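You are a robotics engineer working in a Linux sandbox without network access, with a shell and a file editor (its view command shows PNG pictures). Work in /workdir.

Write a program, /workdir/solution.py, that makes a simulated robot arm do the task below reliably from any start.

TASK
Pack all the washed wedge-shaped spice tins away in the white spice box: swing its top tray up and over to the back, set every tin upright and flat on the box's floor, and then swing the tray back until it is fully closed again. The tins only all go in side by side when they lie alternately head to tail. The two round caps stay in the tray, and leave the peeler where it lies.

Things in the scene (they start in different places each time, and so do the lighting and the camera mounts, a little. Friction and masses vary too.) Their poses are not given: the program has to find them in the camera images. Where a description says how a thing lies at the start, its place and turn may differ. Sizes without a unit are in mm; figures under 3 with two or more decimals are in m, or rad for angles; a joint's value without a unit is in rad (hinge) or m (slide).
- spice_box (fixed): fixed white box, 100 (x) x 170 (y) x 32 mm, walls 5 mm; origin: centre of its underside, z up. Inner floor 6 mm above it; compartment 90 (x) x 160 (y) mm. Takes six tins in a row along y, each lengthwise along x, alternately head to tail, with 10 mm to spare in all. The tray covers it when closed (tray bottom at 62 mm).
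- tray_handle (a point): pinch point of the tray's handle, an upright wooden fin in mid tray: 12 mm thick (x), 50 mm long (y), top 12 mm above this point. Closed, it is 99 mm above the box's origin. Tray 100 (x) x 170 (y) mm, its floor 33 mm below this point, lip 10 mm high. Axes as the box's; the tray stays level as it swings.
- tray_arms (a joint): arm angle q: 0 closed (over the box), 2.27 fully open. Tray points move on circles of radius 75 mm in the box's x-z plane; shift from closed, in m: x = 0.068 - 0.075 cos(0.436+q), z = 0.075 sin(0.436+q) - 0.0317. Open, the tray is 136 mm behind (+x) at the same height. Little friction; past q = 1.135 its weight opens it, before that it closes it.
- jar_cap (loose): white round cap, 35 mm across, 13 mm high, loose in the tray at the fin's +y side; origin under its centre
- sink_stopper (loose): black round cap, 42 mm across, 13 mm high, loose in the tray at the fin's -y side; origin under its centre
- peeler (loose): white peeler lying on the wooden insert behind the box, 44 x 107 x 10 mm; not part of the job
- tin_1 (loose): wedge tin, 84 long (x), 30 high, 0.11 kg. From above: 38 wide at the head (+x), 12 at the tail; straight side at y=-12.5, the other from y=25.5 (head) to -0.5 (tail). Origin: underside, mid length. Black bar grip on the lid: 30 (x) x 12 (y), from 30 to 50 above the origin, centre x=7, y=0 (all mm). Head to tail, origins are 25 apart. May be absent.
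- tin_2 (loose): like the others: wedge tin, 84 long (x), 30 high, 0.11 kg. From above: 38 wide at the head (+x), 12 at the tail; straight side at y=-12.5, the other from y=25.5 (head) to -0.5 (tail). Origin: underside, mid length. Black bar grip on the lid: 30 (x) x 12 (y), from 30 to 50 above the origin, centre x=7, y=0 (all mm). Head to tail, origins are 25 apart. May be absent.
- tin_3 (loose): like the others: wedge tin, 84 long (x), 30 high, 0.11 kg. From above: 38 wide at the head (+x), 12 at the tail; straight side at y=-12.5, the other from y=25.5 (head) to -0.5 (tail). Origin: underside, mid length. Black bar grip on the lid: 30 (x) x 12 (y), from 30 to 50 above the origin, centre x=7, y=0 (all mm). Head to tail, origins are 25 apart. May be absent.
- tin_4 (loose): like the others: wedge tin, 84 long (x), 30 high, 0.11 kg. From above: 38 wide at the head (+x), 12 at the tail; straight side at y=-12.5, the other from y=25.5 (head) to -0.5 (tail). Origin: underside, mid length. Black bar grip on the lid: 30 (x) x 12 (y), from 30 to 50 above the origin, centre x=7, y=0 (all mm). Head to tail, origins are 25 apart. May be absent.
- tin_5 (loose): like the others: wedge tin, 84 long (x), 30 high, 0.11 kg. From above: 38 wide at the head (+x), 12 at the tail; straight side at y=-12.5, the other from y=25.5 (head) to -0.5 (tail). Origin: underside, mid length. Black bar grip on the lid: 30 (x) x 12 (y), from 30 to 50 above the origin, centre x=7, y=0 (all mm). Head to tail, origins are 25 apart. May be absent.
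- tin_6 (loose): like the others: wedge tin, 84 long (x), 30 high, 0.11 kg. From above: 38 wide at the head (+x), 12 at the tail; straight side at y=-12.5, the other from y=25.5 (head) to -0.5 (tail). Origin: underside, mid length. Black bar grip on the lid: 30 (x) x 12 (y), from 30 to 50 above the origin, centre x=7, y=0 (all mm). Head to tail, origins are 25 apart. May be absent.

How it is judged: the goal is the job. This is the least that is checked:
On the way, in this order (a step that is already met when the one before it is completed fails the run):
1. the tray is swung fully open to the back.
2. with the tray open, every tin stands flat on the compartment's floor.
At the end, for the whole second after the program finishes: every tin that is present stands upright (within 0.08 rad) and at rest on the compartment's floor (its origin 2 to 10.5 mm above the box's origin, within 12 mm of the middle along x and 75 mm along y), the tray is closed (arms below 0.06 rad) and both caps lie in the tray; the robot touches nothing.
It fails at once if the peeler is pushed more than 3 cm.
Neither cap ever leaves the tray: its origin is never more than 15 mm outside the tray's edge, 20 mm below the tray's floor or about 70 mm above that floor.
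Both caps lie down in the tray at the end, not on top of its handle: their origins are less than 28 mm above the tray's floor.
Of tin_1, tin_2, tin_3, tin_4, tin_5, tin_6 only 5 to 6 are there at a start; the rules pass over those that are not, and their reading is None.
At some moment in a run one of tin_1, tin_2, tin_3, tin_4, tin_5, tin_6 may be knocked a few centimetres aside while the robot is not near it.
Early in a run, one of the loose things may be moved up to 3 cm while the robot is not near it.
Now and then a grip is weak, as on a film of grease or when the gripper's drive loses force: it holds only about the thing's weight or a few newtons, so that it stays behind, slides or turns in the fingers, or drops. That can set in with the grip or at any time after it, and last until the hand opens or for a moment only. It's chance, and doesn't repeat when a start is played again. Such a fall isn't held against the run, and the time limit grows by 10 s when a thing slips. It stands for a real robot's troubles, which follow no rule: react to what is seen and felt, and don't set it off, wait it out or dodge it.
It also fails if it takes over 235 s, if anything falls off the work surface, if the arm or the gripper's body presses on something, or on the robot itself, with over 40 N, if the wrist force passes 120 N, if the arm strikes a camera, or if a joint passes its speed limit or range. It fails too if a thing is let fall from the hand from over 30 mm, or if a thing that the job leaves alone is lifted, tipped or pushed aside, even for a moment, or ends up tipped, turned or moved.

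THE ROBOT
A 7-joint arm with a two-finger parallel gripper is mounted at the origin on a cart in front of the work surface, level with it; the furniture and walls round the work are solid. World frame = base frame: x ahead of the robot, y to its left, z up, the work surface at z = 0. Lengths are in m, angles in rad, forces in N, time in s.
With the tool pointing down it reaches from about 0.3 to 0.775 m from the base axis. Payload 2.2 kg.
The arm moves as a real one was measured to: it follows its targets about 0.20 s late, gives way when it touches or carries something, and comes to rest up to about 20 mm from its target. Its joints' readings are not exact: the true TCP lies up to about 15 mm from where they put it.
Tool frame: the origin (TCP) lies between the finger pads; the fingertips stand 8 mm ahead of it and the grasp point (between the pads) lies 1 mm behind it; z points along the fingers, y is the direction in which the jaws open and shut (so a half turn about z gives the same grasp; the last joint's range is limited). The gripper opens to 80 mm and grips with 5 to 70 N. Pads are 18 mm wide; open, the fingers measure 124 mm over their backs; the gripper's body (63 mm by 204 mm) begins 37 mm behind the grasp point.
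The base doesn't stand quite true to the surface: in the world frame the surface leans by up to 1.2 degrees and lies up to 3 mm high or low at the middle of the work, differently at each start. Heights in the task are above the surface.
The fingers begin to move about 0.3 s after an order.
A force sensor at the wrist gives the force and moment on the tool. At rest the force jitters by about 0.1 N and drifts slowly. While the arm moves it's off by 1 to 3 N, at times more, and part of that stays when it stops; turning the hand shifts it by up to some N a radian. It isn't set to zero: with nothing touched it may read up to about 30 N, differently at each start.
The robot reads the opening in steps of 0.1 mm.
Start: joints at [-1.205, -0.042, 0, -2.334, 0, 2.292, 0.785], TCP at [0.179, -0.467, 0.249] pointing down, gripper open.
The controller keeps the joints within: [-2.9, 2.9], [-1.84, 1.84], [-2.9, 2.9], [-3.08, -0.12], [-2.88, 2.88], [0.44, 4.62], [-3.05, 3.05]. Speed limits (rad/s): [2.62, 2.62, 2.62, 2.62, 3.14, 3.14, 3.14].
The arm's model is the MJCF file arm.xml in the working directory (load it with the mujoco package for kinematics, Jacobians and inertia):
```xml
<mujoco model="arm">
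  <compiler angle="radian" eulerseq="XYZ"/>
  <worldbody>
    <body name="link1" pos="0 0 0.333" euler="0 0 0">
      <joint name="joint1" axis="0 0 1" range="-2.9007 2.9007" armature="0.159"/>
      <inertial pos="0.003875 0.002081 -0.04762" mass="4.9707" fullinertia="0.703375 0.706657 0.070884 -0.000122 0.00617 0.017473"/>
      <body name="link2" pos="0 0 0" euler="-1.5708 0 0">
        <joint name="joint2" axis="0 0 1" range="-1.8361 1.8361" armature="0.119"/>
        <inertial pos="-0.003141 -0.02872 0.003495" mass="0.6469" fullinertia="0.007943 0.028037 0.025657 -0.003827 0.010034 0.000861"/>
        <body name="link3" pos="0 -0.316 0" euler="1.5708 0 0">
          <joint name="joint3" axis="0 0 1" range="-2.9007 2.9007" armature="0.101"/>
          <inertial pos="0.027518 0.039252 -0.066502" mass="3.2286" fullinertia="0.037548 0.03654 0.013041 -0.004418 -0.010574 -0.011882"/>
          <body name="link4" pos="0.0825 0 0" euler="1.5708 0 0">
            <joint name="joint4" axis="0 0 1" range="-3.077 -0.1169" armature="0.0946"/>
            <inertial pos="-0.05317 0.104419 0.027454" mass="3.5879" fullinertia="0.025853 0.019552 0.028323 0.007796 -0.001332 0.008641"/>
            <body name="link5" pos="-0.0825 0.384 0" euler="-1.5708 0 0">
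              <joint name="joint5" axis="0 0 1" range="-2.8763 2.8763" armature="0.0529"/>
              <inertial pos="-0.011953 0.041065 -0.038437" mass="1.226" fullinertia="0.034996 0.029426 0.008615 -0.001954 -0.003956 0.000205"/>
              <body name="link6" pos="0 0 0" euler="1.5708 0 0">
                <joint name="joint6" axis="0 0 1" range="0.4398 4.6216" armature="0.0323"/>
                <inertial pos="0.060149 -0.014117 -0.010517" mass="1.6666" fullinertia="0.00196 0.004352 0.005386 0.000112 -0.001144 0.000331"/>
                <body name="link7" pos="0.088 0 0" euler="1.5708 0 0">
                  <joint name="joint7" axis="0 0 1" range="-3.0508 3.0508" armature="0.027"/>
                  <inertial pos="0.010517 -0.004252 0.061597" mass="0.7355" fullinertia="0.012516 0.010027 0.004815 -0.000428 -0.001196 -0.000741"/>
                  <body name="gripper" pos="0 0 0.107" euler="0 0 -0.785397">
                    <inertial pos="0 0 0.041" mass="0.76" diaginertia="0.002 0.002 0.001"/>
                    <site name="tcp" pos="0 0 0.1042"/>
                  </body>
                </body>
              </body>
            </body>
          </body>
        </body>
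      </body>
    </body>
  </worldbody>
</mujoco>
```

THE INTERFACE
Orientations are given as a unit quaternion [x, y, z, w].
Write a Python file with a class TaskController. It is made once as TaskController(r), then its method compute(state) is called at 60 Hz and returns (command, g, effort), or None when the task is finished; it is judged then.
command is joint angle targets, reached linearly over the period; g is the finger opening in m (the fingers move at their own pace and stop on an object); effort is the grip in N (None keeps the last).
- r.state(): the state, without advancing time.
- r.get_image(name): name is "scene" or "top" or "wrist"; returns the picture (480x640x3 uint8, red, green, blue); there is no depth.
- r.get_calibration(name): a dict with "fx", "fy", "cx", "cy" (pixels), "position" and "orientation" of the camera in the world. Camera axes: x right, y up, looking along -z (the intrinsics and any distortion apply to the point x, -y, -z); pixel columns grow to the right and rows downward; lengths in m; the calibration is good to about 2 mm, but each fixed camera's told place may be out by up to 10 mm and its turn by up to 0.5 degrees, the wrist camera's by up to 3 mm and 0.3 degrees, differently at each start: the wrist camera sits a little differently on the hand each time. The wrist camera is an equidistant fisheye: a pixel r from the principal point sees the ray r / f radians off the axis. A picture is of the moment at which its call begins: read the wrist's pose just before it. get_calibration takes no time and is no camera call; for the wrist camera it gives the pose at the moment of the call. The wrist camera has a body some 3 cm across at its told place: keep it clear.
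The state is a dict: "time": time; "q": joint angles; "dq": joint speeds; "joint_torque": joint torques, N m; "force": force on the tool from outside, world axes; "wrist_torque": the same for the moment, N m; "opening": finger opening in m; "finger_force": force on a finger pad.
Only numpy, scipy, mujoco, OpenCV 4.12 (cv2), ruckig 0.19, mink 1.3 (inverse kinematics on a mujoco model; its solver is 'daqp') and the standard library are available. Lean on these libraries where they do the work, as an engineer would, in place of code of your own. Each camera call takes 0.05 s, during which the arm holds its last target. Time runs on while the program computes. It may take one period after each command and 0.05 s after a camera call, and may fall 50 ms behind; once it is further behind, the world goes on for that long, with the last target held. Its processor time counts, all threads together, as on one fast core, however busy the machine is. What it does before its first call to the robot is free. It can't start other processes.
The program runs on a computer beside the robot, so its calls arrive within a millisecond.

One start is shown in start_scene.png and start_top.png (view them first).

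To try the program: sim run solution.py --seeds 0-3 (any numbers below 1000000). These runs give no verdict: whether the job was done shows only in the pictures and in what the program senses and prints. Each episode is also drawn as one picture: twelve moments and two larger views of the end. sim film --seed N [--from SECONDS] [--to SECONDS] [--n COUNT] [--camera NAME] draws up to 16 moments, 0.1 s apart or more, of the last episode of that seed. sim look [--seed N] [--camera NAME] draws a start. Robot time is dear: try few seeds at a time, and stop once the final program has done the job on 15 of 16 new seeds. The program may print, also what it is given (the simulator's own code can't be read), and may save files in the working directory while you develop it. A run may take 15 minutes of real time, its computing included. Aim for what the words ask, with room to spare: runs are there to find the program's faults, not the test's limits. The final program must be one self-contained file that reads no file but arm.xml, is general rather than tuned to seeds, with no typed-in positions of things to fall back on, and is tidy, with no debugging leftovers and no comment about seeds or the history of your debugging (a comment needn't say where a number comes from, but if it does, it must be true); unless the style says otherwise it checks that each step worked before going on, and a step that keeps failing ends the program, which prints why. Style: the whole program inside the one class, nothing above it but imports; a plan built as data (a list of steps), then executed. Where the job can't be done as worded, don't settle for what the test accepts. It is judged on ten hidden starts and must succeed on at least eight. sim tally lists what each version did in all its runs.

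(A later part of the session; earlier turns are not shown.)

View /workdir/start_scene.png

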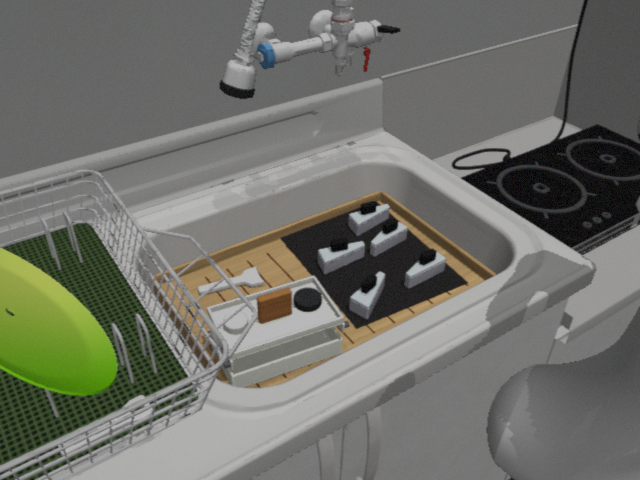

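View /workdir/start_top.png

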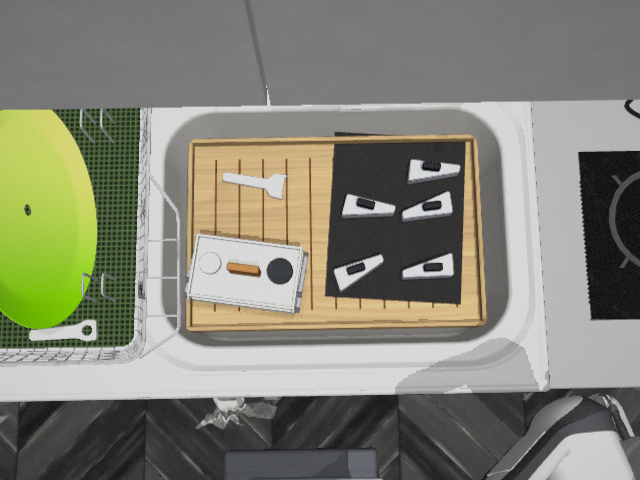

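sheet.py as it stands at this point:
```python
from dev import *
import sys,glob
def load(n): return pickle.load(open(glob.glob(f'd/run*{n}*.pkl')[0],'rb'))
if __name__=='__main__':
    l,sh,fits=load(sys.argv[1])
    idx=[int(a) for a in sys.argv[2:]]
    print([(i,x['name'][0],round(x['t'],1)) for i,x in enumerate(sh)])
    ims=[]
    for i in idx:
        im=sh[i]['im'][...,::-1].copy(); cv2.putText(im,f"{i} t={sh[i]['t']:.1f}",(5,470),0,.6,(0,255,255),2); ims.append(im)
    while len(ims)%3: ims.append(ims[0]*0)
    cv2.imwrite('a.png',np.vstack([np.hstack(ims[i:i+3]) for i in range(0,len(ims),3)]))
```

```bash
cd /workdir; cat > solution.py <<'E'
import collections
import itertools

import cv2
import mink
import mujoco
import numpy as np
import ruckig
from scipy.spatial import ConvexHull
from scipy.spatial.transform import Rotation


class TaskController:
    """Opens the spice box's tray, packs the tins head to tail and closes the tray again.

    Things are found by colour and then measured by fitting their edges in the wrist camera's picture.
    A tin is held by the two ends of its bar, which keeps the fingers clear of its neighbours' bars. It
    is lowered into the free part of the box and pushes the row on towards the +y wall, so that the hand
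    stays away from the dish rack. Poses are 4x4 matrices in the frame that the joint readings give.
    Motions are generators that yield once a control period.
    """

    DT = 1 / 60
    ATTEMPTS = 5

    # The arm's own servo, as identified from its torques.
    JOINT_K = np.diag([40., 30, 50, 25, 35, 25, 10])
    JOINT_D = np.diag([4., 6, 5, 5, 3, 2, 1])
    TOOL_K = np.diag([400.] * 3 + [15.] * 3)
    TOOL_D = np.diag([37.] * 3 + [2.] * 3)
    FRICTION = np.array([0.8, 0.9, 0.8, 0.76, 0.88, 0.6, 0.37])
    FLIP = np.diag([1., -1, -1, 1])

    # Furniture to keep clear of: the sink's opening (x range, y range) and its rim.
    SINK = ((0.375, 0.77), (-0.375, 0.21))
    RIM_HEIGHT = 0.18
    RIM_ABOVE_BOX = 0.089

    WEDGE = [(-.042, -.0125), (.042, -.0125), (.042, .0255), (-.042, -.0005)]
    BAR = np.array([0.007, 0, 0.04])
    FLOOR = 0.006
    PITCH = 0.025
    SLOTS = 6
    CLOSED, OPEN = 0.0, 2.27
    CARRY = 0.058
    GRIP = 45.0

    def __init__(self, r):
        cv2.setNumThreads(1)
        self.model = mujoco.MjModel.from_xml_path("arm.xml")
        self.data = mujoco.MjData(self.model)
        self.ik = mink.Configuration(self.model)
        self.ik_tool = mink.FrameTask("tcp", "site", 1.0, 0.5, lm_damping=1e-4)
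        self.ik_elbow = mink.PostureTask(self.model, cost=np.array([0, 0, 0.02, 0, 0, 0, 0]))
        self.ik_elbow.set_target(np.zeros(7))
        self.ik_limits = [mink.ConfigurationLimit(self.model, min_distance_from_limits=0.07)]
        self.otg = ruckig.Ruckig(6, self.DT)
        self.ref, self.out = ruckig.InputParameter(6), ruckig.OutputParameter(6)
        self.ref.synchronization = ruckig.Synchronization.Phase
        self.trail = collections.deque(maxlen=8)
        self.integral, self.lag = np.zeros(7), np.zeros(6)
        self.firm, self.arrived = True, False
        self.opening = 0.08
        self.build_shapes()

        self.box = None          # the box's pose
        self.top_shift = None    # from the top camera's frame to the arm's
        self.mat = None          # middle of the tins' starting places
        self.count = 0           # tins there are
        self.outside = []        # tins outside the box
        self.row = []            # tins properly in the box, from the +y wall on, in the box's frame
        self.misplaced = None    # a tin in or on the box that is not part of the row
        self.held = None         # the held tin's pose in the tool frame

        self.plan = [
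            ("find the box", self.find_box, ()),
            ("count the tins", self.count_tins, ()),
            ("open the tray", self.swing_tray, (self.CLOSED, self.OPEN)),
            ("measure the open box", self.inspect_box, ()),
            *[(f"fill place {n + 1}", self.fill_place, (n,)) for n in range(self.SLOTS)],
            ("close the tray", self.swing_tray, (self.OPEN, self.CLOSED)),
        ]
        self.r = r
        self.state = r.state()
        self.hold_here()
        self.program = self.execute()

    def compute(self, state):
        self.state = state
        try:
            next(self.program)
        except StopIteration:
            return None
        return self.servo(), self.opening, self.GRIP

    def execute(self):
        """Runs the plan. A step returns None once it has seen that it worked, or else what went wrong."""
        for name, step, arguments in self.plan:
            for _ in range(self.ATTEMPTS):
                trouble = yield from step(*arguments)
                if trouble is None:
                    break
                print(f"{self.state['time']:.1f} s, {name}: {trouble}")
            else:
                print(f"Stopped: could not {name} in {self.ATTEMPTS} attempts: {trouble}")
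                return
        print(f"Done: {len(self.row)} tins packed and the tray closed")

    # ------------------------------------------------------------------ steps

    def find_box(self):
        yield from self.wait(0.1)
        top = self.look("top")
        fin = self.find_fin(top)
        if fin is None:
            return "the top camera does not see the tray's handle"
        x, y, _ = self.at_height(top, fin.mean(axis=0), self.RIM_HEIGHT)
        yaw = self.fin_yaw(top, fin)
        safe = self.RIM_HEIGHT + 0.11
        yield from self.move(self.target() + [0, 0, safe - self.target()[2], 0, 0, 0], blend=0.025)
        yield from self.move([x, y - 0.01, safe, yaw - np.pi / 2, 0, 0], speed=0.35)
        view = yield from self.steady_look()
        near = self.find_fin(view)
        if near is None:
            return "the wrist camera does not see the tray's handle"
        guesses = [self.frame(*self.at_height(view, near.mean(axis=0), self.RIM_HEIGHT + dz), yaw)
                   @ self.frame(0, dy, -0.092) for dz in np.arange(-0.03, 0.031, 0.01) for dy in (-0.004, 0, 0.004)]
        box, quality = self.best_fit(view, self.tray_shape, guesses, spread=(.02, .02, .02, .04, .04, .3))
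        if quality < 0.6:
            return "the tray's outline does not match the picture"
        self.box = box
        handle = self.apply(box, [0, 0, 0.1])
        self.top_shift = handle - self.at_height(top, fin.mean(axis=0), handle[2])
        return None

    def count_tins(self):
        yield from self.wait(0.1)
        self.list_outside()
        if not self.SLOTS - 1 <= len(self.outside) <= self.SLOTS:
            return f"{len(self.outside)} tins seen"
        self.count = len(self.outside)
        self.mat = np.mean([tin[:3, 3] for tin in self.outside], axis=0)
        return None

    def swing_tray(self, start, end):
        tray = yield from self.see_tray(start)
        if tray is None:
            there = yield from self.see_tray(end)
            return None if there is not None else "the tray is at neither end of its swing"
        origin = tray @ np.linalg.inv(self.tray_shift(start))

        def pinch(angle):
            return self.hand(origin @ self.tray_shift(angle) @ self.frame(0, -0.004, 0.098, -np.pi / 2))

        def slipped():
            return self.state["opening"] < 0.007

        if (yield from self.move(pinch(start), speed=0.08, stop=self.force_guard(8))):
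            yield from self.rise(0.165)
            return "the fingers met something above the handle"
        yield from self.settle()
        self.firm = False
        yield from self.grip()
        trouble = None if 0.009 < self.state["opening"] < 0.016 else "the handle is not between the fingers"
        if trouble is None:
            angles = np.linspace(start, end + np.copysign(0.04, end - start), 40)
            for left, angle in zip(range(38, -1, -1), angles[1:]):
                speed = min(0.06, 0.012 + 0.006 * left)
                if (yield from self.move(pinch(angle), speed, blend=0.16 * speed * (left > 0), stop=slipped)):
                    trouble = "the handle slipped from the fingers"
                    break
            yield from self.wait(0.4)
        self.hold_here()
        yield from self.release(0.04)
        self.firm = True
        yield from self.rise(0.165)
        tray = yield from self.see_tray(end)
        return None if tray is not None else trouble or "the tray did not reach the end of its swing"

    def inspect_box(self):
        """Looks into the open box: renews its pose, the row, and the list of tins outside it."""
        yield from self.rise(0.13, blend=0.03)
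        self.opening = 0.08
        yield from self.travel(self.box @ self.frame(0, 0, 0.16, -np.pi / 2))
        view = yield from self.steady_look()
        guesses = [self.box @ self.frame(dx, dy) for dx, dy in ((0, 0), (.003, 0), (-.003, 0), (0, .003), (0, -.003))]
        tins = [(self.box @ tin, self.tin_shape["solids"]) for tin in self.row]
        box, quality = self.best_fit(view, self.box_shape, guesses, spread=(.01, .01, .003, .004, .004, .02), blockers=tins)
        if quality < 0.5:
            return "the box's outline does not match the picture"
        self.box = box
        self.read_row(view)
        self.list_outside()
        self.count = min(self.SLOTS, max(self.count, len(self.row) + len(self.outside)))
        return None

    def fill_place(self, place):
        def filled():
            return self.misplaced is None and len(self.row) >= min(place + 1, self.count)

        if filled():
            return None
        trouble = yield from self.pack_one()
        trouble = (yield from self.inspect_box()) or trouble
        return None if filled() else trouble or "the tin is not in its place in the row"

    # ------------------------------------------------------------------ handling a tin

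    def pack_one(self):
        """Adds a tin to the row; or first deals with a misplaced tin, or pushes the row on if it leaves no room."""
        row = self.row
        low, high = self.gap(row)
        if self.misplaced is not None:
            tin = self.misplaced
        elif high - low < 0.004:
            tin, row = self.box @ row[-1], row[:-1]
        elif self.outside:
            tin = min(self.outside, key=lambda t: self.pick_cost(t, len(row)))
        else:
            tin = yield from self.search_sink()
            if tin is None:
                return "a tin is missing"
        trouble = yield from self.pick(tin, len(row))
        if trouble is None:
            trouble = yield from self.insert(row)
        if trouble is not None:
            yield from self.put_back()
        return trouble

    def pick(self, tin, place):
        """Takes a tin by its bar and lifts it to carrying height."""
        grasp, _, _ = self.choose_grasp(tin, place)
        above = self.level(tin @ grasp)
        above[:3, 3] = self.apply(tin, self.BAR)
        above[2, 3] = max(self.box[2, 3] + 0.13, above[2, 3] + 0.075)
        yield from self.travel(above)
        view = yield from self.steady_look()
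        tin = self.find_tin_near(view, tin)
        if tin is None:
            return "the tin is not where it was seen"
        if self.lean(tin) > 0.6:
            return "the tin lies on its side"
        grasp, opening, clearance = self.choose_grasp(tin, place)
        if clearance < -0.005:
            return "there is no room for the hand at the tin"
        self.opening = opening
        above = self.frame(z=0.03) @ self.resting(tin) @ grasp
        if abs(self.wrap(self.heading(above) - self.target()[3])) > 0.5:
            yield from self.travel(self.frame(z=self.target()[2] - above[2, 3]) @ above)
        yield from self.move(self.hand(above), speed=0.2)
        view = yield from self.steady_look()
        tin, quality = self.fit(view, self.tin_shape, tin, reach=7, spread=(.01, .01, .005, .03, .03, .2))
        if quality < 0.35:
            return "the tin's outline does not match the picture"
        goal = self.hand(self.resting(tin) @ grasp)
        if (yield from self.descend(goal, 0.08)) and self.tool()[2, 3] > goal[2] + 0.006:
            return "the hand met something above the tin"
        yield from self.settle()
        self.held = np.linalg.inv(self.tool()) @ tin
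        yield from self.grip()
        across = abs(grasp[0, 0]) > 0.5
        if abs(self.state["opening"] - (0.012 if across else 0.030)) > 0.004:
            yield from self.release(opening)
            return "the bar is not between the fingers"
        self.measure_held(self.look(), reach=10)
        yield from self.draw_out()
        yield from self.rise_with_tin()
        if across:
            return "the tin was out of reach lengthwise and is being moved"
        view = yield from self.steady_look(0.3)
        return self.check_held(view)

    def draw_out(self):
        """Slides the held tin out from under the open tray and its arms."""
        outline = self.apply(np.linalg.inv(self.box) @ self.tool() @ self.held, self.tin_corners)
        covered = (outline[:, 0] > 0.012) & (outline[:, 0] < 0.195) & (outline[:, 1] > -0.105)
        if covered.any() and outline[:, 1].mean() < -0.09:
            shift = self.box[:3, :3] @ [0, -0.105 - outline[covered, 1].max(), 0.003]
            yield from self.move(self.target() + [*shift, 0, 0, 0], speed=0.06)

    def rise_with_tin(self):
        bottom = self.apply(self.pose_of(self.target()) @ self.held, self.tin_corners)[:, 2].min()
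        lift = max(self.box[2, 3] + self.CARRY - bottom, 0.01)
        yield from self.move(self.target() + [0, 0, lift, 0, 0, 0], speed=0.12)

    def insert(self, row):
        """Carries the held tin to the box, lowers it beside the row and pushes the row on."""
        place = len(row)
        low, high = self.gap(row)
        entry = max(high - 0.010, (low + high) / 2) if row else self.row_front(0)

        def at(y, z):
            return self.hand(self.box @ self.frame(0, y, z, self.row_yaw(place)) @ np.linalg.inv(self.held), flip=False)

        def dropped():
            return self.state["opening"] < 0.025

        start = self.apply(np.linalg.inv(self.box), self.tool()[:3, 3])
        if start[1] < -0.09:
            gate = at(max(min(start[1], -0.14), -0.17), self.CARRY)
            gate[3] += np.clip(self.target()[3] - gate[3], -0.6, 0.6)
            yield from self.move(gate, speed=0.22, blend=0.04)
        yield from self.move(at(entry, self.CARRY), speed=0.22)
        for height in (0.040, self.FLOOR - 0.003):
            view = yield from self.steady_look()
            trouble = self.check_held(view)
            if trouble is not None:
                return trouble
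            tins = [(pose, self.tin_shape["solids"]) for pose in [view["tool"] @ self.held] + [self.box @ t for t in row]]
            box, quality = self.fit(view, self.box_shape, self.box, reach=5, spread=(.01, .01, .001, .001, .001, .01), blockers=tins)
            if quality > 0.4:
                self.box = box
            if height > self.FLOOR:
                touched = yield from self.move(at(entry, height), speed=0.06, stop=self.force_guard(5))
            else:
                yield from self.move(at(entry, 0.039), speed=0.06)
                touched = yield from self.descend(at(entry, height), 0.05, stop=dropped)
            if dropped():
                return "the tin slipped from the fingers"
            bottom = (np.linalg.inv(self.box) @ self.tool() @ self.held)[2, 3]
            if touched and bottom > self.FLOOR + 0.007:
                return "the tin met something on its way down"
        front = self.row_front(place)
        if row and place < self.SLOTS - 1:
            skim = max(bottom, self.FLOOR) + 0.001
            yield from self.move(at(entry, skim), speed=0.05)
            yield from self.wait(0.15)
            blocked = self.force_guard(8, self.box[:3, 1])
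            if not (yield from self.move(at(front - 0.004, skim), speed=0.04, blend=0.003, stop=blocked)):
                yield from self.move(at(front + 0.001, skim), speed=0.012, stop=blocked)
            yield from self.wait(0.15)
            self.hold_here()
        yield from self.release(0.048)
        return None

    def put_back(self):
        """Sets whatever is still in the fingers down on a free spot of the mat."""
        if self.held is not None and self.state["opening"] > 0.004:
            tin = self.tool() @ self.held
            spot = self.free_spot(tin)
            yaw = self.heading(tin) + self.wrap(2 * (np.pi / 2 - self.heading(tin))) / 2
            rest = self.level(self.frame(*spot, yaw)) @ np.linalg.inv(self.held)
            yield from self.rise_with_tin()
            yield from self.travel(self.frame(z=self.CARRY) @ rest @ self.FLIP, speed=0.2)
            yield from self.settle()
            yield from self.descend(self.hand(self.frame(z=-0.004) @ rest, flip=False), 0.06, creep=0.02)
            yield from self.release(0.05)
        self.held = None

    def measure_held(self, view, reach):
        tin, quality = self.fit(view, self.tin_shape, view["tool"] @ self.held, reach, spread=(.01, .01, .01, .05, .05, .2))
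        if quality > 0.4:
            self.held = np.linalg.inv(view["tool"]) @ tin
        return quality > 0.4

    def check_held(self, view):
        if self.state["opening"] < 0.025:
            return "the tin slipped from the fingers"
        before = self.apply(self.held, self.tin_corners)
        if not self.measure_held(view, reach=5) or np.abs(self.apply(self.held, self.tin_corners) - before).max() > 0.004:
            return "the tin shifted in the fingers"
        return None

    def search_sink(self):
        """Looks over the mat from close by for a tin that the top camera did not make out."""
        for shift in (0.05, -0.05):
            middle = self.level(self.frame(self.mat[0], self.mat[1] + shift, self.box[2, 3]))
            yield from self.travel(middle @ self.frame(z=0.2))
            view = yield from self.steady_look()
            tins = self.find_tins(view, middle, (0.15, 0.1), self.any_attitude, pitch=0.005)
            tins = [tin for tin in tins if not self.in_box(tin)]
            if tins:
                return tins[0]
        return None

    # ------------------------------------------------------------------ planning

    def row_yaw(self, place):
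        return np.pi * (place % 2 == 0)

    def row_front(self, place):
        """Where a tin is left: its final place, but not beyond the middle of the box."""
        return min(0.0675 - self.PITCH * place, -0.0075)

    def gap(self, row):
        """The range of y in which the next tin's origin fits between the -y wall and the row."""
        outline = self.apply(self.frame(yaw=self.row_yaw(len(row))), self.tin_corners[:4])
        low = -0.08 - outline[:, 1].min()
        if not row:
            return low, 0.08 - outline[:, 1].max()
        faces = [[0, 1], [3, 2]][len(row) % 2]
        ours, theirs = outline[faces], self.apply(row[-1], self.tin_corners[faces])
        return low, np.min(np.polyval(np.polyfit(theirs[:, 0], theirs[:, 1], 1), ours[:, 0]) - ours[:, 1])

    def tray_shift(self, angle):
        return self.frame(0.068 - 0.075 * np.cos(0.436 + angle), 0, 0.075 * np.sin(0.436 + angle) - 0.0317)

    def in_box(self, tin):
        return np.all(np.abs(self.apply(np.linalg.inv(self.box) @ tin, self.BAR)[:2]) < (0.05, 0.085))

    def others(self, tin):
        tins = self.outside + [self.box @ t for t in self.row]
        return [t for t in tins if np.linalg.norm(t[:2, 3] - tin[:2, 3]) > 0.018]

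    def choose_grasp(self, tin, place):
        """The first grasp that leaves the hand room (or the roomiest), its opening and its clearance.

        The lengthwise ones leave the camera on the box's -y side when the tin is turned into its place.
        The ones across the bar only serve to move a tin that stands too near to something.
        """
        turn = self.row_yaw(place) - np.pi / 2
        options = [(turn, 0.046, 0.05), (turn, 0.050, 0.044), (0, 0.046, 0.03), (np.pi, 0.046, 0.03)]
        obstacles = [(self.box, self.box_obstacles), (self.frame(z=self.box[2, 3]), self.sink_obstacles)]
        obstacles += [(other, self.tin_shape["solids"]) for other in self.others(tin)]
        rated = []
        for yaw, height, opening in options:
            grasp = self.frame(self.BAR[0], 0, height, yaw)
            points = self.apply(self.resting(tin) @ grasp @ self.FLIP, self.hand_points(opening))
            clearance = min((self.apply(np.linalg.inv(pose), points) @ planes[:, :3].T + planes[:, 3]).max(axis=1).min()
                            for pose, solids in obstacles for planes in solids)
            if clearance > -0.001:
                return grasp, opening, clearance
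            rated.append((grasp, opening, clearance))
        return max(rated, key=lambda option: option[2])

    def pick_cost(self, tin, place):
        """Tins near the box's entrance go first, so that few are passed over; awkward ones go last."""
        grasp, _, clearance = self.choose_grasp(tin, place)
        turn = abs(self.wrap(self.heading(tin @ grasp)))
        awkward = abs(grasp[0, 0]) > 0.5 or clearance < -0.001
        return np.linalg.norm(tin[:2, 3] - self.apply(self.box, [0, -0.15, 0])[:2]) + 0.1 * turn + awkward

    def free_spot(self, tin):
        others = np.array([t[:2, 3] for t in self.others(tin)] + [self.box[:2, 3]])
        spots = self.mat[:2] + np.array(list(itertools.product(np.linspace(-0.09, 0.07, 9), np.linspace(-0.05, 0.04, 7))))
        room = np.abs((spots[:, None] - others) / (0.06, 0.1)).max(axis=2).min(axis=1)
        best = np.argmax(np.minimum(room, 1.1) - np.linalg.norm(spots - tin[:2, 3], axis=1))
        return np.r_[spots[best], self.mat[2]]

    # ------------------------------------------------------------------ poses

    @staticmethod
    def frame(x=0.0, y=0.0, z=0.0, yaw=0.0):
        c, s = np.cos(yaw), np.sin(yaw)
        return np.array([[c, -s, 0, x], [s, c, 0, y], [0, 0, 1, z], [0, 0, 0, 1.]])

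    @staticmethod
    def apply(pose, points):
        return np.asarray(points) @ pose[:3, :3].T + pose[:3, 3]

    @staticmethod
    def heading(pose):
        return np.arctan2(pose[1, 0], pose[0, 0])

    @staticmethod
    def wrap(angle):
        return (angle + np.pi) % (2 * np.pi) - np.pi

    def lean(self, pose):
        return np.arccos(np.clip(pose[:3, 2] @ self.box[:3, 2], -1, 1))

    def level(self, pose):
        """The pose with its z axis set square to the surface."""
        result = self.box @ self.frame(yaw=self.heading(pose) - self.heading(self.box))
        result[:3, 3] = pose[:3, 3]
        return result

    def resting(self, tin):
        """A tin's pose, freed of the noise in its measured lean if it stands flat."""
        if self.lean(tin) > 0.1:
            return tin
        result = self.level(tin)
        result[:3, 3] += self.apply(tin, self.BAR) - self.apply(result, self.BAR)
        return result

    def pose_of(self, coordinates):
        """The tool's pose for (x, y, z, yaw, lean about x, lean about y)."""
        pose = self.frame(*coordinates[:4]) @ self.FLIP
        pose[:3, :3] = Rotation.from_rotvec([*coordinates[4:], 0]).as_matrix() @ pose[:3, :3]
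        return pose

    def hand(self, pose, flip=True, near=None):
        """The coordinates that put the tool at a pose; with flip, the pose's z axis points up out of the hand."""
        up = pose[:3, 2] if flip else -pose[:3, 2]
        lean = np.array([-up[1], up[0], 0]) / np.sinc(np.arccos(min(up[2], 1)) / np.pi)
        yaw = self.heading(Rotation.from_rotvec(-lean).as_matrix() @ pose[:3, :3])
        near = self.target()[3] if near is None else near
        if abs(self.wrap(yaw - near)) > 0.5 or abs(near - self.wrist_middle(pose)) > np.pi + 0.3:
            near = self.wrist_middle(pose)
        return np.r_[pose[:3, 3], near + self.wrap(yaw - near), lean[:2]]

    @staticmethod
    def wrist_middle(pose):
        """The tool's yaw at the middle of the last joint's range."""
        return np.arctan2(pose[1, 3], pose[0, 3]) + np.pi / 4

    def tool(self):
        self.data.qpos[:] = self.state["q"]
        mujoco.mj_kinematics(self.model, self.data)
        pose = np.eye(4)
        pose[:3, :3], pose[:3, 3] = self.data.site_xmat[0].reshape(3, 3), self.data.site_xpos[0]
        return pose

    # ------------------------------------------------------------------ motion

    def target(self):
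        return np.array(self.ref.target_position)

    def aim(self, target, speed=0.3):
        self.ref.target_position = list(target)
        self.ref.max_velocity = [speed] * 3 + [1.3, 0.6, 0.6]
        self.ref.max_acceleration = [0.7] * 3 + [4.0, 2.0, 2.0]
        self.ref.max_jerk = [4.0] * 3 + [25.0, 12.0, 12.0]
        self.arrived = False

    def hold_here(self):
        """Makes the arm's actual place its reference, which relieves any contact."""
        self.ref.current_position = self.hand(self.tool(), flip=False, near=self.ref.current_position[3])
        self.ref.current_velocity = self.ref.current_acceleration = [0.0] * 6
        self.aim(self.ref.current_position)
        self.ik.update(self.state["q"])
        self.trail.extend([self.state["q"].copy()] * self.trail.maxlen)

    def servo(self):
        """Advances the reference and returns the joint targets that make the soft arm follow it.

        Inertia, damping and friction are fed forward. While firm, the error against the reference of one
        servo delay ago is also fed back; otherwise the arm keeps its own give.
        """
        self.arrived = self.otg.update(self.ref, self.out) != ruckig.Result.Working
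        self.out.pass_to_input(self.ref)
        self.ik_tool.set_target(mink.SE3.from_matrix(self.pose_of(self.ref.current_position)))
        for _ in range(2):
            step = mink.solve_ik(self.ik, [self.ik_tool, self.ik_elbow], 1.0, "daqp", damping=1e-6, limits=self.ik_limits)
            self.ik.integrate_inplace(step, 1.0)
        self.trail.appendleft(self.ik.q.copy())
        q = self.trail
        self.data.qpos[:] = q[0]
        mujoco.mj_forward(self.model, self.data)
        jac = np.zeros((6, 7))
        mujoco.mj_jacSite(self.model, self.data, jac[:3], jac[3:], 0)
        stiffness = self.JOINT_K + jac.T @ self.TOOL_K @ jac
        velocity = (q[0] - q[1]) / self.DT
        acceleration = np.clip((q[0] - 2 * q[1] + q[2]) / self.DT ** 2, -6, 6)
        error = q[6] - self.state["q"]
        rate_error = (q[5] - q[7]) / (2 * self.DT) - self.state["dq"]
        self.lag = jac @ error
        feedback = error * self.firm
        self.integral = np.clip(self.integral + 2.2 * self.DT * stiffness @ np.clip(feedback, -0.01, 0.01), -4, 4)
        torque = np.zeros(7)
        mujoco.mj_mulM(self.model, self.data, torque, acceleration + 3.5 * rate_error)
        torque += (self.JOINT_D + jac.T @ self.TOOL_D @ jac) @ velocity + self.integral
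        torque += 0.85 * self.FRICTION * np.clip(velocity / 0.01 + feedback / 0.001, -1, 1)
        return q[0] + feedback + np.linalg.solve(stiffness, torque)

    def wait(self, seconds):
        for _ in range(round(seconds / self.DT)):
            yield

    def move(self, target, speed=0.3, blend=0.0, stop=None):
        """Moves to the coordinates, or to within blend of them. Returns True if stop() cut the move short."""
        self.aim(target, speed)
        while not self.arrived:
            yield
            if stop is not None and stop():
                self.hold_here()
                return True
            remaining = self.target() - self.ref.current_position
            if np.linalg.norm(remaining[:3]) < blend and abs(remaining[3]) < 0.5:
                break
        return False

    def travel(self, pose, speed=0.3):
        """Moves over the sink to a pose (z up); long turns of the hand are made over the mat's front."""
        target = self.hand(pose)
        if abs(target[3] - self.target()[3]) > 2.3:
            middle = target.copy()
            middle[:3] = *self.apply(self.box, [0.01, -0.15, 0])[:2], max(target[2], self.target()[2])
            middle[3] += np.clip(self.target()[3] - target[3], -0.5, 0.5)
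            yield from self.move(middle, speed, blend=0.04)
        yield from self.move(target, speed)

    def rise(self, height, blend=0.01):
        """Straight up to at least this height above the box's origin."""
        target = self.target()
        if target[2] < self.box[2, 3] + height - blend:
            target[2] = self.box[2, 3] + height
            yield from self.move(target, speed=0.2, blend=blend)

    def descend(self, target, speed, creep=0.011, stop=None):
        """Goes down to the coordinates, slowly over the last stretch. Returns True on contact."""
        guard = self.force_guard(5, [0, 0, 1])

        def halt():
            return guard() or (stop is not None and stop())

        if (yield from self.move(target + [0, 0, creep, 0, 0, 0], speed, blend=0.003, stop=halt)):
            return True
        if (yield from self.move(target, 0.02, stop=halt)):
            return True
        for _ in range(8):
            yield
            if halt():
                self.hold_here()
                return True
        return False

    def force_guard(self, limit, axis=None):
        """A test for the force having changed by more than limit since now, along an axis or in all."""
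        start = self.state["force"].copy()
        axes = np.eye(3) if axis is None else np.array([axis])
        return lambda: np.linalg.norm(axes @ (self.state["force"] - start)) > limit

    def settle(self, limit=1.0):
        yield from self.wait(0.15)
        for _ in range(round(limit / self.DT)):
            if np.linalg.norm(self.lag[:3]) < 0.0008 and np.abs(self.state["dq"]).max() < 0.012:
                return
            yield

    def grip(self):
        self.opening = 0.0
        yield from self.wait(0.5)
        for _ in range(15):
            before = self.state["opening"]
            yield from self.wait(0.1)
            if abs(self.state["opening"] - before) < 0.0003:
                return

    def release(self, opening):
        self.opening, self.held = opening, None
        for _ in range(round(2 / self.DT)):
            yield
            if self.state["opening"] > opening - 0.002:
                return

    # ------------------------------------------------------------------ shapes

    @staticmethod
    def rectangle(length, width, x=0.0, y=0.0):
        return [(x + i * length / 2, y + j * width / 2) for i, j in ((-1, -1), (1, -1), (1, 1), (-1, 1))]

    @staticmethod
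    def ring(outline, z):
        return [((*a, z), (*b, z)) for a, b in zip(outline, outline[1:] + outline[:1])]

    def prism(self, outline, low, high):
        """The edges of an upright prism."""
        return self.ring(outline, low) + self.ring(outline, high) + [((*a, low), (*a, high)) for a in outline]

    @staticmethod
    def solid(corners):
        """The planes that bound a convex body."""
        return np.unique(ConvexHull(np.reshape(corners, (-1, 3))).equations.round(7), axis=0)

    def shape(self, edges, solids, pitch):
        """Points along the edges, the edges' directions, and the bodies that can hide them."""
        points, along = [], []
        for a, b in np.array(edges):
            length = np.linalg.norm(b - a)
            for s in np.linspace(0.002, length - 0.002, max(2, round(length / pitch))):
                points.append(a + (b - a) * s / length)
                along.append((b - a) / length)
        return {"points": np.array(points), "along": np.array(along), "solids": [self.solid(s) for s in solids]}

    def build_shapes(self):
        rect, prism = self.rectangle, self.prism
        body, bar = prism(self.WEDGE, 0, .030), prism(rect(.0295, .0115, self.BAR[0]), .030, .0497)
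        self.tin_shape = self.shape(body + bar, [body, bar], 0.003)
        self.tin_corners = np.array([(*corner, z) for z in (0, .030) for corner in self.WEDGE])
        self.bar_dots = self.BAR + np.array(list(itertools.product((-.013, -.005, .005, .013), (-.0045, .0045), (-.008, .008))))
        self.lid_dots = np.array([(x, y, .030) for x in (-.039, -.032, -.025, -.018, .029, .034, .039)
                                  for y in np.linspace(-.0105, .010 + .31 * x, 3)])
        self.side_dots = [np.array([(x, y0 + slope * x, z) for x in np.linspace(-.039, .039, 7) for z in (.003, .015, .027)])
                          for y0, slope in ((-.0125, 0), (.0125, .31))]

        walls = [prism(rect(.005, .17, s * .0475), 0, .032) for s in (-1, 1)]
        walls += [prism(rect(.1, .005, 0, s * .0825), 0, .032) for s in (-1, 1)]
        self.box_shape = self.shape(prism(rect(.1, .17), 0, .032) + self.ring(rect(.09, .16), .032),
                                    walls + [prism(rect(.1, .17), 0, self.FLOOR)], 0.005)
        fin = prism(rect(.012, .05), .066, .111)
        self.tray_shape = self.shape(self.ring(rect(.1, .17), .076) + self.ring(rect(.092, .162), .076) + fin, [fin], 0.004)

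        arms = [(x, y, z) for y in (-.098, -.085) for x, z in ((.015, 0), (.015, .034), (.088, .072), (.125, .072), (.125, 0))]
        tray = [prism(rect(.1, .17, .136), 0, .079), prism(rect(.024, .062, .136), 0, .111)]
        self.box_obstacles = [self.solid(s) for s in walls + tray + [arms]]
        (near, far), (right, left) = self.SINK
        rims = [rect(.2, 2, near - .1), rect(.2, 2, far + .1), rect(2, .2, 0, right - .1), rect(2, .2, 0, left + .1)]
        self.sink_obstacles = [self.solid(prism(rim, 0, self.RIM_ABOVE_BOX)) for rim in rims]

        def attitudes(leans, turns):
            return [Rotation.from_euler("ZYX", (yaw, *lean)).as_matrix()
                    for lean in leans for yaw in np.arange(turns) * 2 * np.pi / turns]
        self.upright = attitudes([(0, 0)], 48)
        self.any_attitude = attitudes([(0, 0), (.3, 0), (-.3, 0), (0, .45), (0, -.45), (0, np.pi / 2), (.3, -np.pi / 2)], 30)

    def finger_corners(self, opening, side, margin=0.0):
        gap = opening / 2
        return [(x, side * y, z) for x in (-.0095 - margin, .0095 + margin)
                for y, z in ((gap - margin, .008 + margin), (gap + .013 + margin, .008 + margin),
                             (gap + .024 + 3 * margin, -.02), (gap + .024 + 3 * margin, -.04), (gap - margin, -.04))]

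    def hand_points(self, opening):
        """Points on the fingers and the underside of the gripper's body, in the tool frame."""
        body = list(itertools.product(np.linspace(-.0315, .0315, 7), np.linspace(-.102, .102, 21), [-.038]))
        return np.array(body + self.finger_corners(opening, -1) + self.finger_corners(opening, 1))

    # ------------------------------------------------------------------ cameras

    def look(self, name="wrist"):
        """Takes a picture, with all that is needed to relate it to the arm's frame."""
        self.state = self.r.state()
        calibration, tool = self.r.get_calibration(name), self.tool()
        image = cv2.GaussianBlur(self.r.get_image(name).astype(np.float32), (0, 0), 0.7)
        pose = np.eye(4)
        pose[:3, :3], pose[:3, 3] = Rotation.from_quat(calibration["orientation"]).as_matrix(), calibration["position"]
        if name == "top" and self.top_shift is not None:
            pose[:3, 3] += self.top_shift
        hand = [self.finger_corners(self.state["opening"], side, 0.003) for side in (-1, 1)]
        hand.append(self.prism(self.rectangle(.042, .21), -.07, -.04))
        red, green, blue = cv2.split(image)
        grey = (red + green + blue) / 3
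        tint = 1 - cv2.min(cv2.min(red, green), blue) / (cv2.max(cv2.max(red, green), blue) + 1)
        grey /= np.percentile(grey[::4, ::4], 97)
        return {"image": image, "pose": pose @ self.FLIP, "tool": tool, "fisheye": name == "wrist",
                "focal": np.array([calibration["fx"], calibration["fy"]]),
                "centre": np.array([calibration["cx"], calibration["cy"]]),
                "blockers": [(tool, [self.solid(part) for part in hand])], "tint": tint,
                "light": np.clip((grey - 0.38) / 0.12, 0, 1) * np.clip((0.32 - tint) / 0.1, 0, 1),
                "dark": np.clip((0.5 - grey) / 0.12, 0, 1) * np.clip((0.5 - tint) / 0.1, 0, 1)}

    def steady_look(self, patience=1.0):
        yield from self.settle(patience)
        return self.look()

    @staticmethod
    def project(view, points):
        p = (points - view["pose"][:3, 3]) @ view["pose"][:3, :3]
        radius = np.hypot(p[..., 0], p[..., 1]) + 1e-12
        scale = np.arctan2(radius, p[..., 2]) / radius if view["fisheye"] else 1 / p[..., 2]
        return view["centre"] + view["focal"] * p[..., :2] * scale[..., None]

    @staticmethod
    def at_height(view, pixel, z):
        """Where a pixel's ray meets a level plane."""
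        p = (pixel - view["centre"]) / view["focal"]
        radius = np.linalg.norm(p) + 1e-12
        ray = view["pose"][:3, :3] @ np.r_[p, radius / np.tan(radius) if view["fisheye"] else 1]
        return view["pose"][:3, 3] + ray * (z - view["pose"][2, 3]) / ray[2]

    @staticmethod
    def sample(picture, pixels):
        return cv2.remap(picture, pixels.astype(np.float32), None, cv2.INTER_LINEAR)

    def visible(self, view, points, blockers=()):
        """Which points are in the picture and not behind the hand or the given (pose, solids)."""
        pixels = self.project(view, points)
        seen = np.all((pixels > 6) & (pixels < (634, 474)), axis=1)
        for pose, solids in [*view["blockers"], *blockers]:
            inverse = np.linalg.inv(pose)
            start, eye = self.apply(inverse, points), self.apply(inverse, view["pose"][:3, 3])
            for planes in solids:
                slope = (eye - start) @ planes[:, :3].T + 1e-12
                crossing = -(start @ planes[:, :3].T + planes[:, 3] + 0.0001) / slope
                seen &= np.where(slope < 0, crossing, 0).max(axis=1) >= np.where(slope > 0, crossing, 1).min(axis=1)
        return seen

    # ------------------------------------------------------------------ fitting edges

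    def find_edges(self, view, pixels, tangents, width):
        """Across each model edge, the offset and strength of the nearest clear edge in the picture."""
        normals = tangents[:, ::-1] * (1, -1)
        steps = np.arange(-np.ceil(1.5 * width) - 2, np.ceil(1.5 * width) + 2.1, 0.5)
        line = pixels[:, None] + steps[:, None] * normals[:, None]
        profile = sum(self.sample(view["image"], line + k * tangents[:, None]) for k in (-2, 0, 2)) / 3
        slope = np.linalg.norm(profile[:, 2:] - profile[:, :-2], axis=2)
        before, peak, after = slope[:, :-2], slope[:, 1:-1], slope[:, 2:]
        offsets = steps[2:-2] + 0.25 * (after - before) / np.maximum(2 * peak - before - after, 1e-6)
        strength = ((peak >= before) & (peak > after) & (peak > 3.5)) * peak / (peak + 12)
        best = np.arange(len(pixels)), (strength * np.exp(-0.5 * (steps[2:-2] / width) ** 2)).argmax(axis=1)
        return normals, np.where(strength[best] > 0, offsets[best], 0), strength[best]

    def fit(self, view, shape, guess, reach, spread, blockers=()):
        """Pulls a shape's edges onto the picture's, from up to reach pixels away.

        spread is how far the pose may plausibly differ from the guess (three shifts, three turns).
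        Returns the pose and the share of the visible edges that was matched.
        """
        pose, quality = guess.copy(), 0.0
        prior = (2.0 / np.array(spread)) ** 2
        for width in np.geomspace(reach, 1.5, 6):
            points = self.apply(pose, shape["points"])
            seen = self.visible(view, points, [(pose, shape["solids"]), *blockers])
            if seen.sum() < 25:
                return guess, 0.0
            points, along = points[seen], shape["along"][seen] @ pose[:3, :3].T
            pixels = self.project(view, points)
            tangents = self.project(view, points + 0.001 * along) - pixels
            size = np.linalg.norm(tangents, axis=1) + 1e-9
            normals, offset, strength = self.find_edges(view, pixels, tangents / size[:, None], width)
            weight = strength * np.minimum(size / np.median(size), 1)
            motions = [*np.eye(3), *(np.cross(axis, points - pose[:3, 3]) for axis in np.eye(3))]
            jac = np.stack([((self.project(view, points + 1e-4 * m) - pixels) * normals).sum(axis=1) / 1e-4 for m in motions], 1)
            drift = np.r_[pose[:3, 3] - guess[:3, 3], Rotation.from_matrix(pose[:3, :3] @ guess[:3, :3].T).as_rotvec()]
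            step = np.zeros(6)
            for scale in (1, 0.4, 0.4, 0.4, 0.4):
                weighted = jac.T * weight / (1 + ((offset - jac @ step) / (scale * width)) ** 2)
                step = np.linalg.solve(weighted @ jac + np.diag(prior), weighted @ offset - prior * drift)
            pose[:3, 3] += step[:3]
            pose[:3, :3] = Rotation.from_rotvec(step[3:]).as_matrix() @ pose[:3, :3]
            quality = np.mean((strength > 0) & (np.abs(offset - jac @ step) < 1.2))
        return pose, quality

    def best_fit(self, view, shape, guesses, spread, blockers=()):
        pose, _ = max((self.fit(view, shape, g, 7, spread, blockers) for g in guesses), key=lambda result: result[1])
        return self.fit(view, shape, pose, 3, spread, blockers)

    # ------------------------------------------------------------------ finding things

    def find_fin(self, view):
        """The pixels of the tray's handle: a brown patch of the right size with white all round it."""
        red, green, _ = cv2.split(view["image"])
        brown = ((view["tint"] > 0.3) & (red > 1.15 * green) & (red > 35)).astype(np.uint8)
        count, labels, stats, _ = cv2.connectedComponentsWithStats(cv2.morphologyEx(brown, cv2.MORPH_OPEN, np.ones((3, 3))))
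        top_area = 0.012 * 0.05 * (view["focal"][0] / (view["pose"][2, 3] - self.RIM_HEIGHT)) ** 2
        best, best_score = None, 0.5
        for label in range(1, count):
            if 0.6 < stats[label, cv2.CC_STAT_AREA] / top_area < 4:
                patch = (labels == label).astype(np.uint8)
                border = cv2.dilate(patch, np.ones((11, 11))) > cv2.dilate(patch, np.ones((5, 5)))
                score = view["light"][border].mean()
                if score > best_score:
                    best, best_score = np.argwhere(patch)[:, ::-1].astype(float), score
        return best

    def fin_yaw(self, view, pixels):
        middle = pixels.mean(axis=0)
        length = np.linalg.svd(pixels - middle, full_matrices=False)[2][0]
        a, b = (self.at_height(view, middle + s * length, self.RIM_HEIGHT) for s in (-1, 1))
        return np.arctan((a[0] - b[0]) / (b[1] - a[1]))

    def see_tray(self, angle):
        """Looks from above whether the tray is at this end of its swing; returns its pose if so."""
        expected = self.box @ self.tray_shift(angle)
        self.opening = 0.045
        yield from self.travel(expected @ self.frame(0, -0.004, 0.155, -np.pi / 2), speed=0.2)
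        view = yield from self.steady_look()
        guesses = [expected @ self.frame(dx, dy) for dx, dy in itertools.product((0, -0.004, 0.004), repeat=2)]
        tray, quality = self.best_fit(view, self.tray_shape, guesses, spread=(.02, .02, .01, .02, .02, .1))
        error = np.abs((np.linalg.inv(expected) @ tray)[:3, 3])
        fin = self.project(view, self.apply(tray, [[[0, y, 0.111] for y in (-0.015, 0, 0.015)]]))
        brown = self.sample(view["tint"], fin).mean() > 0.3
        return tray if brown and quality > 0.55 and np.all(error < (0.01, 0.012, 0.0035 if angle == self.CLOSED else 0.008)) else None

    def likeness(self, view, attitude, origins):
        """For tins at these origins, how well the picture shows a black bar and a light upper face."""
        up = attitude[2, 1]
        face = self.lid_dots if abs(up) < 0.7 else self.side_dots[int(up > 0)]
        dark, light = (self.sample(view[key], self.project(view, origins[:, None] + dots @ attitude.T)).mean(axis=1)
                       for key, dots in (("dark", self.bar_dots), ("light", face)))
        return dark * light

    def find_tins(self, view, area, reach, attitudes, lifts=(0.0,), pitch=0.003, tries=12):
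        """Tins whose bars are within reach (x, y) of the pose area, which lies on their floor. Best first."""
        grid = self.apply(area, list(itertools.product(*(np.arange(-r, r + 1e-6, pitch) for r in reach), [0])))
        hidden = [(self.box, self.box_obstacles[4:6])] if not view["fisheye"] and self.mat is not None else []
        spots, proposals = {}, []
        for lift, attitude in itertools.product(lifts, attitudes):
            height = round(lift + attitude[2] @ self.BAR - (self.tin_corners @ attitude[2]).min(), 3)
            if height not in spots:
                bars = grid + [0, 0, height]
                dark = self.sample(view["dark"], self.project(view, bars[None]))[0] > 0.7
                spots[height] = bars[dark & self.visible(view, bars, hidden)]
            origins = spots[height] - attitude @ self.BAR
            for probe in ([-.028, -.005, .026], [.034, .004, .026]):
                if len(origins):
                    origins = origins[self.sample(view["light"], self.project(view, origins[None] + attitude @ probe))[0] > 0.4]
            if len(origins):
                scores = self.likeness(view, attitude, origins)
                proposals += [(scores[i], origins[i], attitude) for i in np.flatnonzero(scores > 0.55)]
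        starts = []
        for _, origin, attitude in sorted(proposals, key=lambda p: -p[0])[:3000]:
            if all(np.linalg.norm(origin - s[:3, 3]) > 0.012 or np.sum(attitude * s[:3, :3]) < 2.9 for s in starts):
                starts.append(np.block([[attitude, origin[:, None]], [np.eye(4)[3]]]))
                if len(starts) == tries:
                    break
        lean = 0.03 if attitudes is self.upright else 0.2
        spread = (.02, .02, .01, lean, lean, .3) if view["fisheye"] else (.02, .02, .001, .01, .01, .3)
        rated = []
        for start in starts:
            tin, quality = self.fit(view, self.tin_shape, start, 8 if view["fisheye"] else 3, spread)
            likeness = self.likeness(view, tin[:3, :3], tin[None, :3, 3])[0]
            if quality > 0.5 and likeness > 0.65:
                rated.append((quality * likeness, tin))
        tins = []
        for _, tin in sorted(rated, key=lambda r: -r[0]):
            if all(np.linalg.norm(self.apply(tin, self.BAR)[:2] - self.apply(t, self.BAR)[:2]) > 0.022 for t in tins):
                tins.append(tin)
        return tins

    def find_tin_near(self, view, expected):
        bar = self.apply(expected, self.BAR)
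        floor = self.box[2, 3] + self.FLOOR * self.in_box(expected)
        area = self.level(self.frame(bar[0], bar[1], floor))
        fitted, quality = self.fit(view, self.tin_shape, expected, 6, (.01, .01, .005, .03, .03, .2))
        if self.in_box(expected) and quality > 0.4:
            return fitted
        for attitudes, lifts in ((self.upright, (0.0,)), (self.any_attitude, (0.0, 0.015))):
            tins = [t for t in self.find_tins(view, area, (0.03, 0.03), attitudes, lifts) if not self.in_box(t)]
            if tins:
                return min(tins, key=lambda t: np.linalg.norm(self.apply(t, self.BAR) - bar))
        return None

    def list_outside(self):
        """Finds the upright tins round the box with the top camera."""
        (near, far), (right, left) = self.SINK
        area = self.level(self.frame((near + far) / 2, (right + left) / 2, self.box[2, 3]))
        tins = self.find_tins(self.look("top"), area, ((far - near) / 2 - 0.02, (left - right) / 2 - 0.05), self.upright, tries=24)
        self.outside = [tin for tin in tins if not self.in_box(tin)]

    def read_row(self, view):
        """Finds the tins that stand properly in the box, and any other that is in or on it."""
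        origins = self.apply(self.box, list(itertools.product((-.003, 0, .003), np.arange(-.069, .0691, .0015), [self.FLOOR])))
        proposals = []
        for yaw in (0, np.pi):
            attitude = (self.box @ self.frame(yaw=yaw))[:3, :3]
            proposals += [(score, np.block([[attitude, origin[:, None]], [np.eye(4)[3]]]))
                          for score, origin in zip(self.likeness(view, attitude, origins), origins) if score > 0.6]
        starts = []
        for _, pose in sorted(proposals, key=lambda p: -p[0]):
            if all(abs((pose[:3, 3] - s[:3, 3]) @ self.box[:3, 1]) > 0.019 for s in starts):
                starts.append(pose)
        starts.sort(key=lambda s: -s[:3, 3] @ self.box[:3, 1])
        self.row, unexplained = [], view["dark"].copy()
        for start in starts:
            blockers = [(self.box, self.box_shape["solids"])] + [(s, self.tin_shape["solids"]) for s in starts if s is not start]
            tin, quality = self.fit(view, self.tin_shape, start, 4, (.005, .005, .003, .03, .03, .1), blockers)
            local = np.linalg.inv(self.box) @ tin
            turn = self.wrap(self.heading(local) - self.row_yaw(len(self.row)))
            if quality < 0.45 or abs(turn) > 0.2 or abs(local[2, 3] - self.FLOOR) > 0.006 or self.lean(tin) > 0.08:
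                break
            self.row.append(local)
            bar = self.project(view, self.apply(tin, self.BAR + 1.5 * (self.bar_dots - self.BAR)))
            cv2.fillConvexPoly(unexplained, cv2.convexHull(bar.astype(np.int32)), 0)
        rest = {**view, "dark": unexplained}
        tins = self.find_tins(rest, self.box @ self.frame(z=self.FLOOR), (0.048, 0.084), self.any_attitude, (0, 0.013, 0.026), 0.004, 30)
        self.misplaced = min(tins, key=lambda t: t[:3, 3] @ self.box[:3, 1], default=None)
E
cat > t2.py <<'E'
from sheet import *
from solution import TaskController as C
import time
c,view=mk(C)
for fn in sorted(glob.glob('d/run*'))[1:13]:
    l,sh,f=pickle.load(open(fn,'rb'))
    c.top_shift=None
    t=time.time();v=view(sh[0]);fin=c.find_fin(v)
    p=c.at_height(v,fin.mean(0),.19);yaw=c.fin_yaw(v,fin);c.box=c.frame(p[0],p[1],.09,yaw)
    c.r.sh=sh[0];t1=time.time();c.list_outside()
    print(fn,p,round(np.degrees(yaw),1),len(c.outside),round(t1-t,2),round(time.time()-t1,2),[round(float(c.likeness(v,T[:3,:3],T[None,:3,3])[0]),2) for T in c.outside],[round(float(c.fit(v,c.tin_shape,T,2,(.02,.02,.001,.01,.01,.3))[1]),2) for T in c.outside])
l,sh,f=load('45735')
c.box=c.frame(.5045,.04,.089,-.153)
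for i in (16,40):
    v=view(sh[i]);t=time.time();c.read_row(v);print([show(x) for x in c.row],c.misplaced,time.time()-t)
for i,g in ((19,(.44,-.09,.088,1.6)),(30,(.476,-.248,.085,-1.41))):
    v=view(sh[i]);t=time.time();T=c.find_tin_near(v,c.frame(*g));print(None if T is None else show(T),time.time()-t)
print(c.find_fin(view(sh[10])).mean(0))
E
python t2.py
```

```text
d/run001_96800.pkl [0.4714 0.0338 0.19  ] 3.8 0 0.01 0.25 [] []
d/run002_11675.pkl [0.4987 0.0458 0.19  ] -9.7 3 0.01 0.26 [0.92, 0.88, 0.85] [0.99, 0.96, 0.94]
d/run003_71544.pkl [0.4925 0.0473 0.19  ] -7.7 0 0.01 0.25 [] []
d/run004_72083.pkl [0.4859 0.048  0.19  ] -10.7 0 0.01 0.25 [] []
d/run005_87430.pkl [0.4795 0.0246 0.19  ] -3.5 4 0.01 0.23 [0.82, 0.79, 0.8, 0.82] [1.0, 1.0, 0.71, 0.55]
d/run006_12675.pkl [0.4796 0.0546 0.19  ] 4.0 0 0.01 0.25 [] []
d/run007_92533.pkl [0.4948 0.0405 0.19  ] -8.1 0 0.01 0.24 [] []
d/run008_53979.pkl [0.4898 0.0526 0.19  ] -0.1 1 0.01 0.24 [0.94] [0.99]
d/run009_64551.pkl [0.4814 0.0397 0.19  ] -8.5 1 0.01 0.24 [0.8] [0.97]
d/run010_55295.pkl [0.4856 0.0476 0.19  ] -11.1 2 0.01 0.24 [0.85, 0.73] [0.55, 0.51]
d/run011_56356.pkl [0.4704 0.0647 0.19  ] -2.2 0 0.01 0.24 [] []
d/run012_72176.pkl [0.5205 0.0485 0.19  ] 7.8 0 0.01 0.25 [] []
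[] None 0.05437874794006348
[array([  2.7, -22.7,   4.3, 179.8,   0.6,  -0.8])] None 0.055641889572143555
[440.7 -82.1  85.8  92.3   0.8   1.3] 0.027257204055786133
[ 477.3 -242.9   86.2  -79.8   -1.    -1.1] 0.028712749481201172
[345.1669 250.8607]
```

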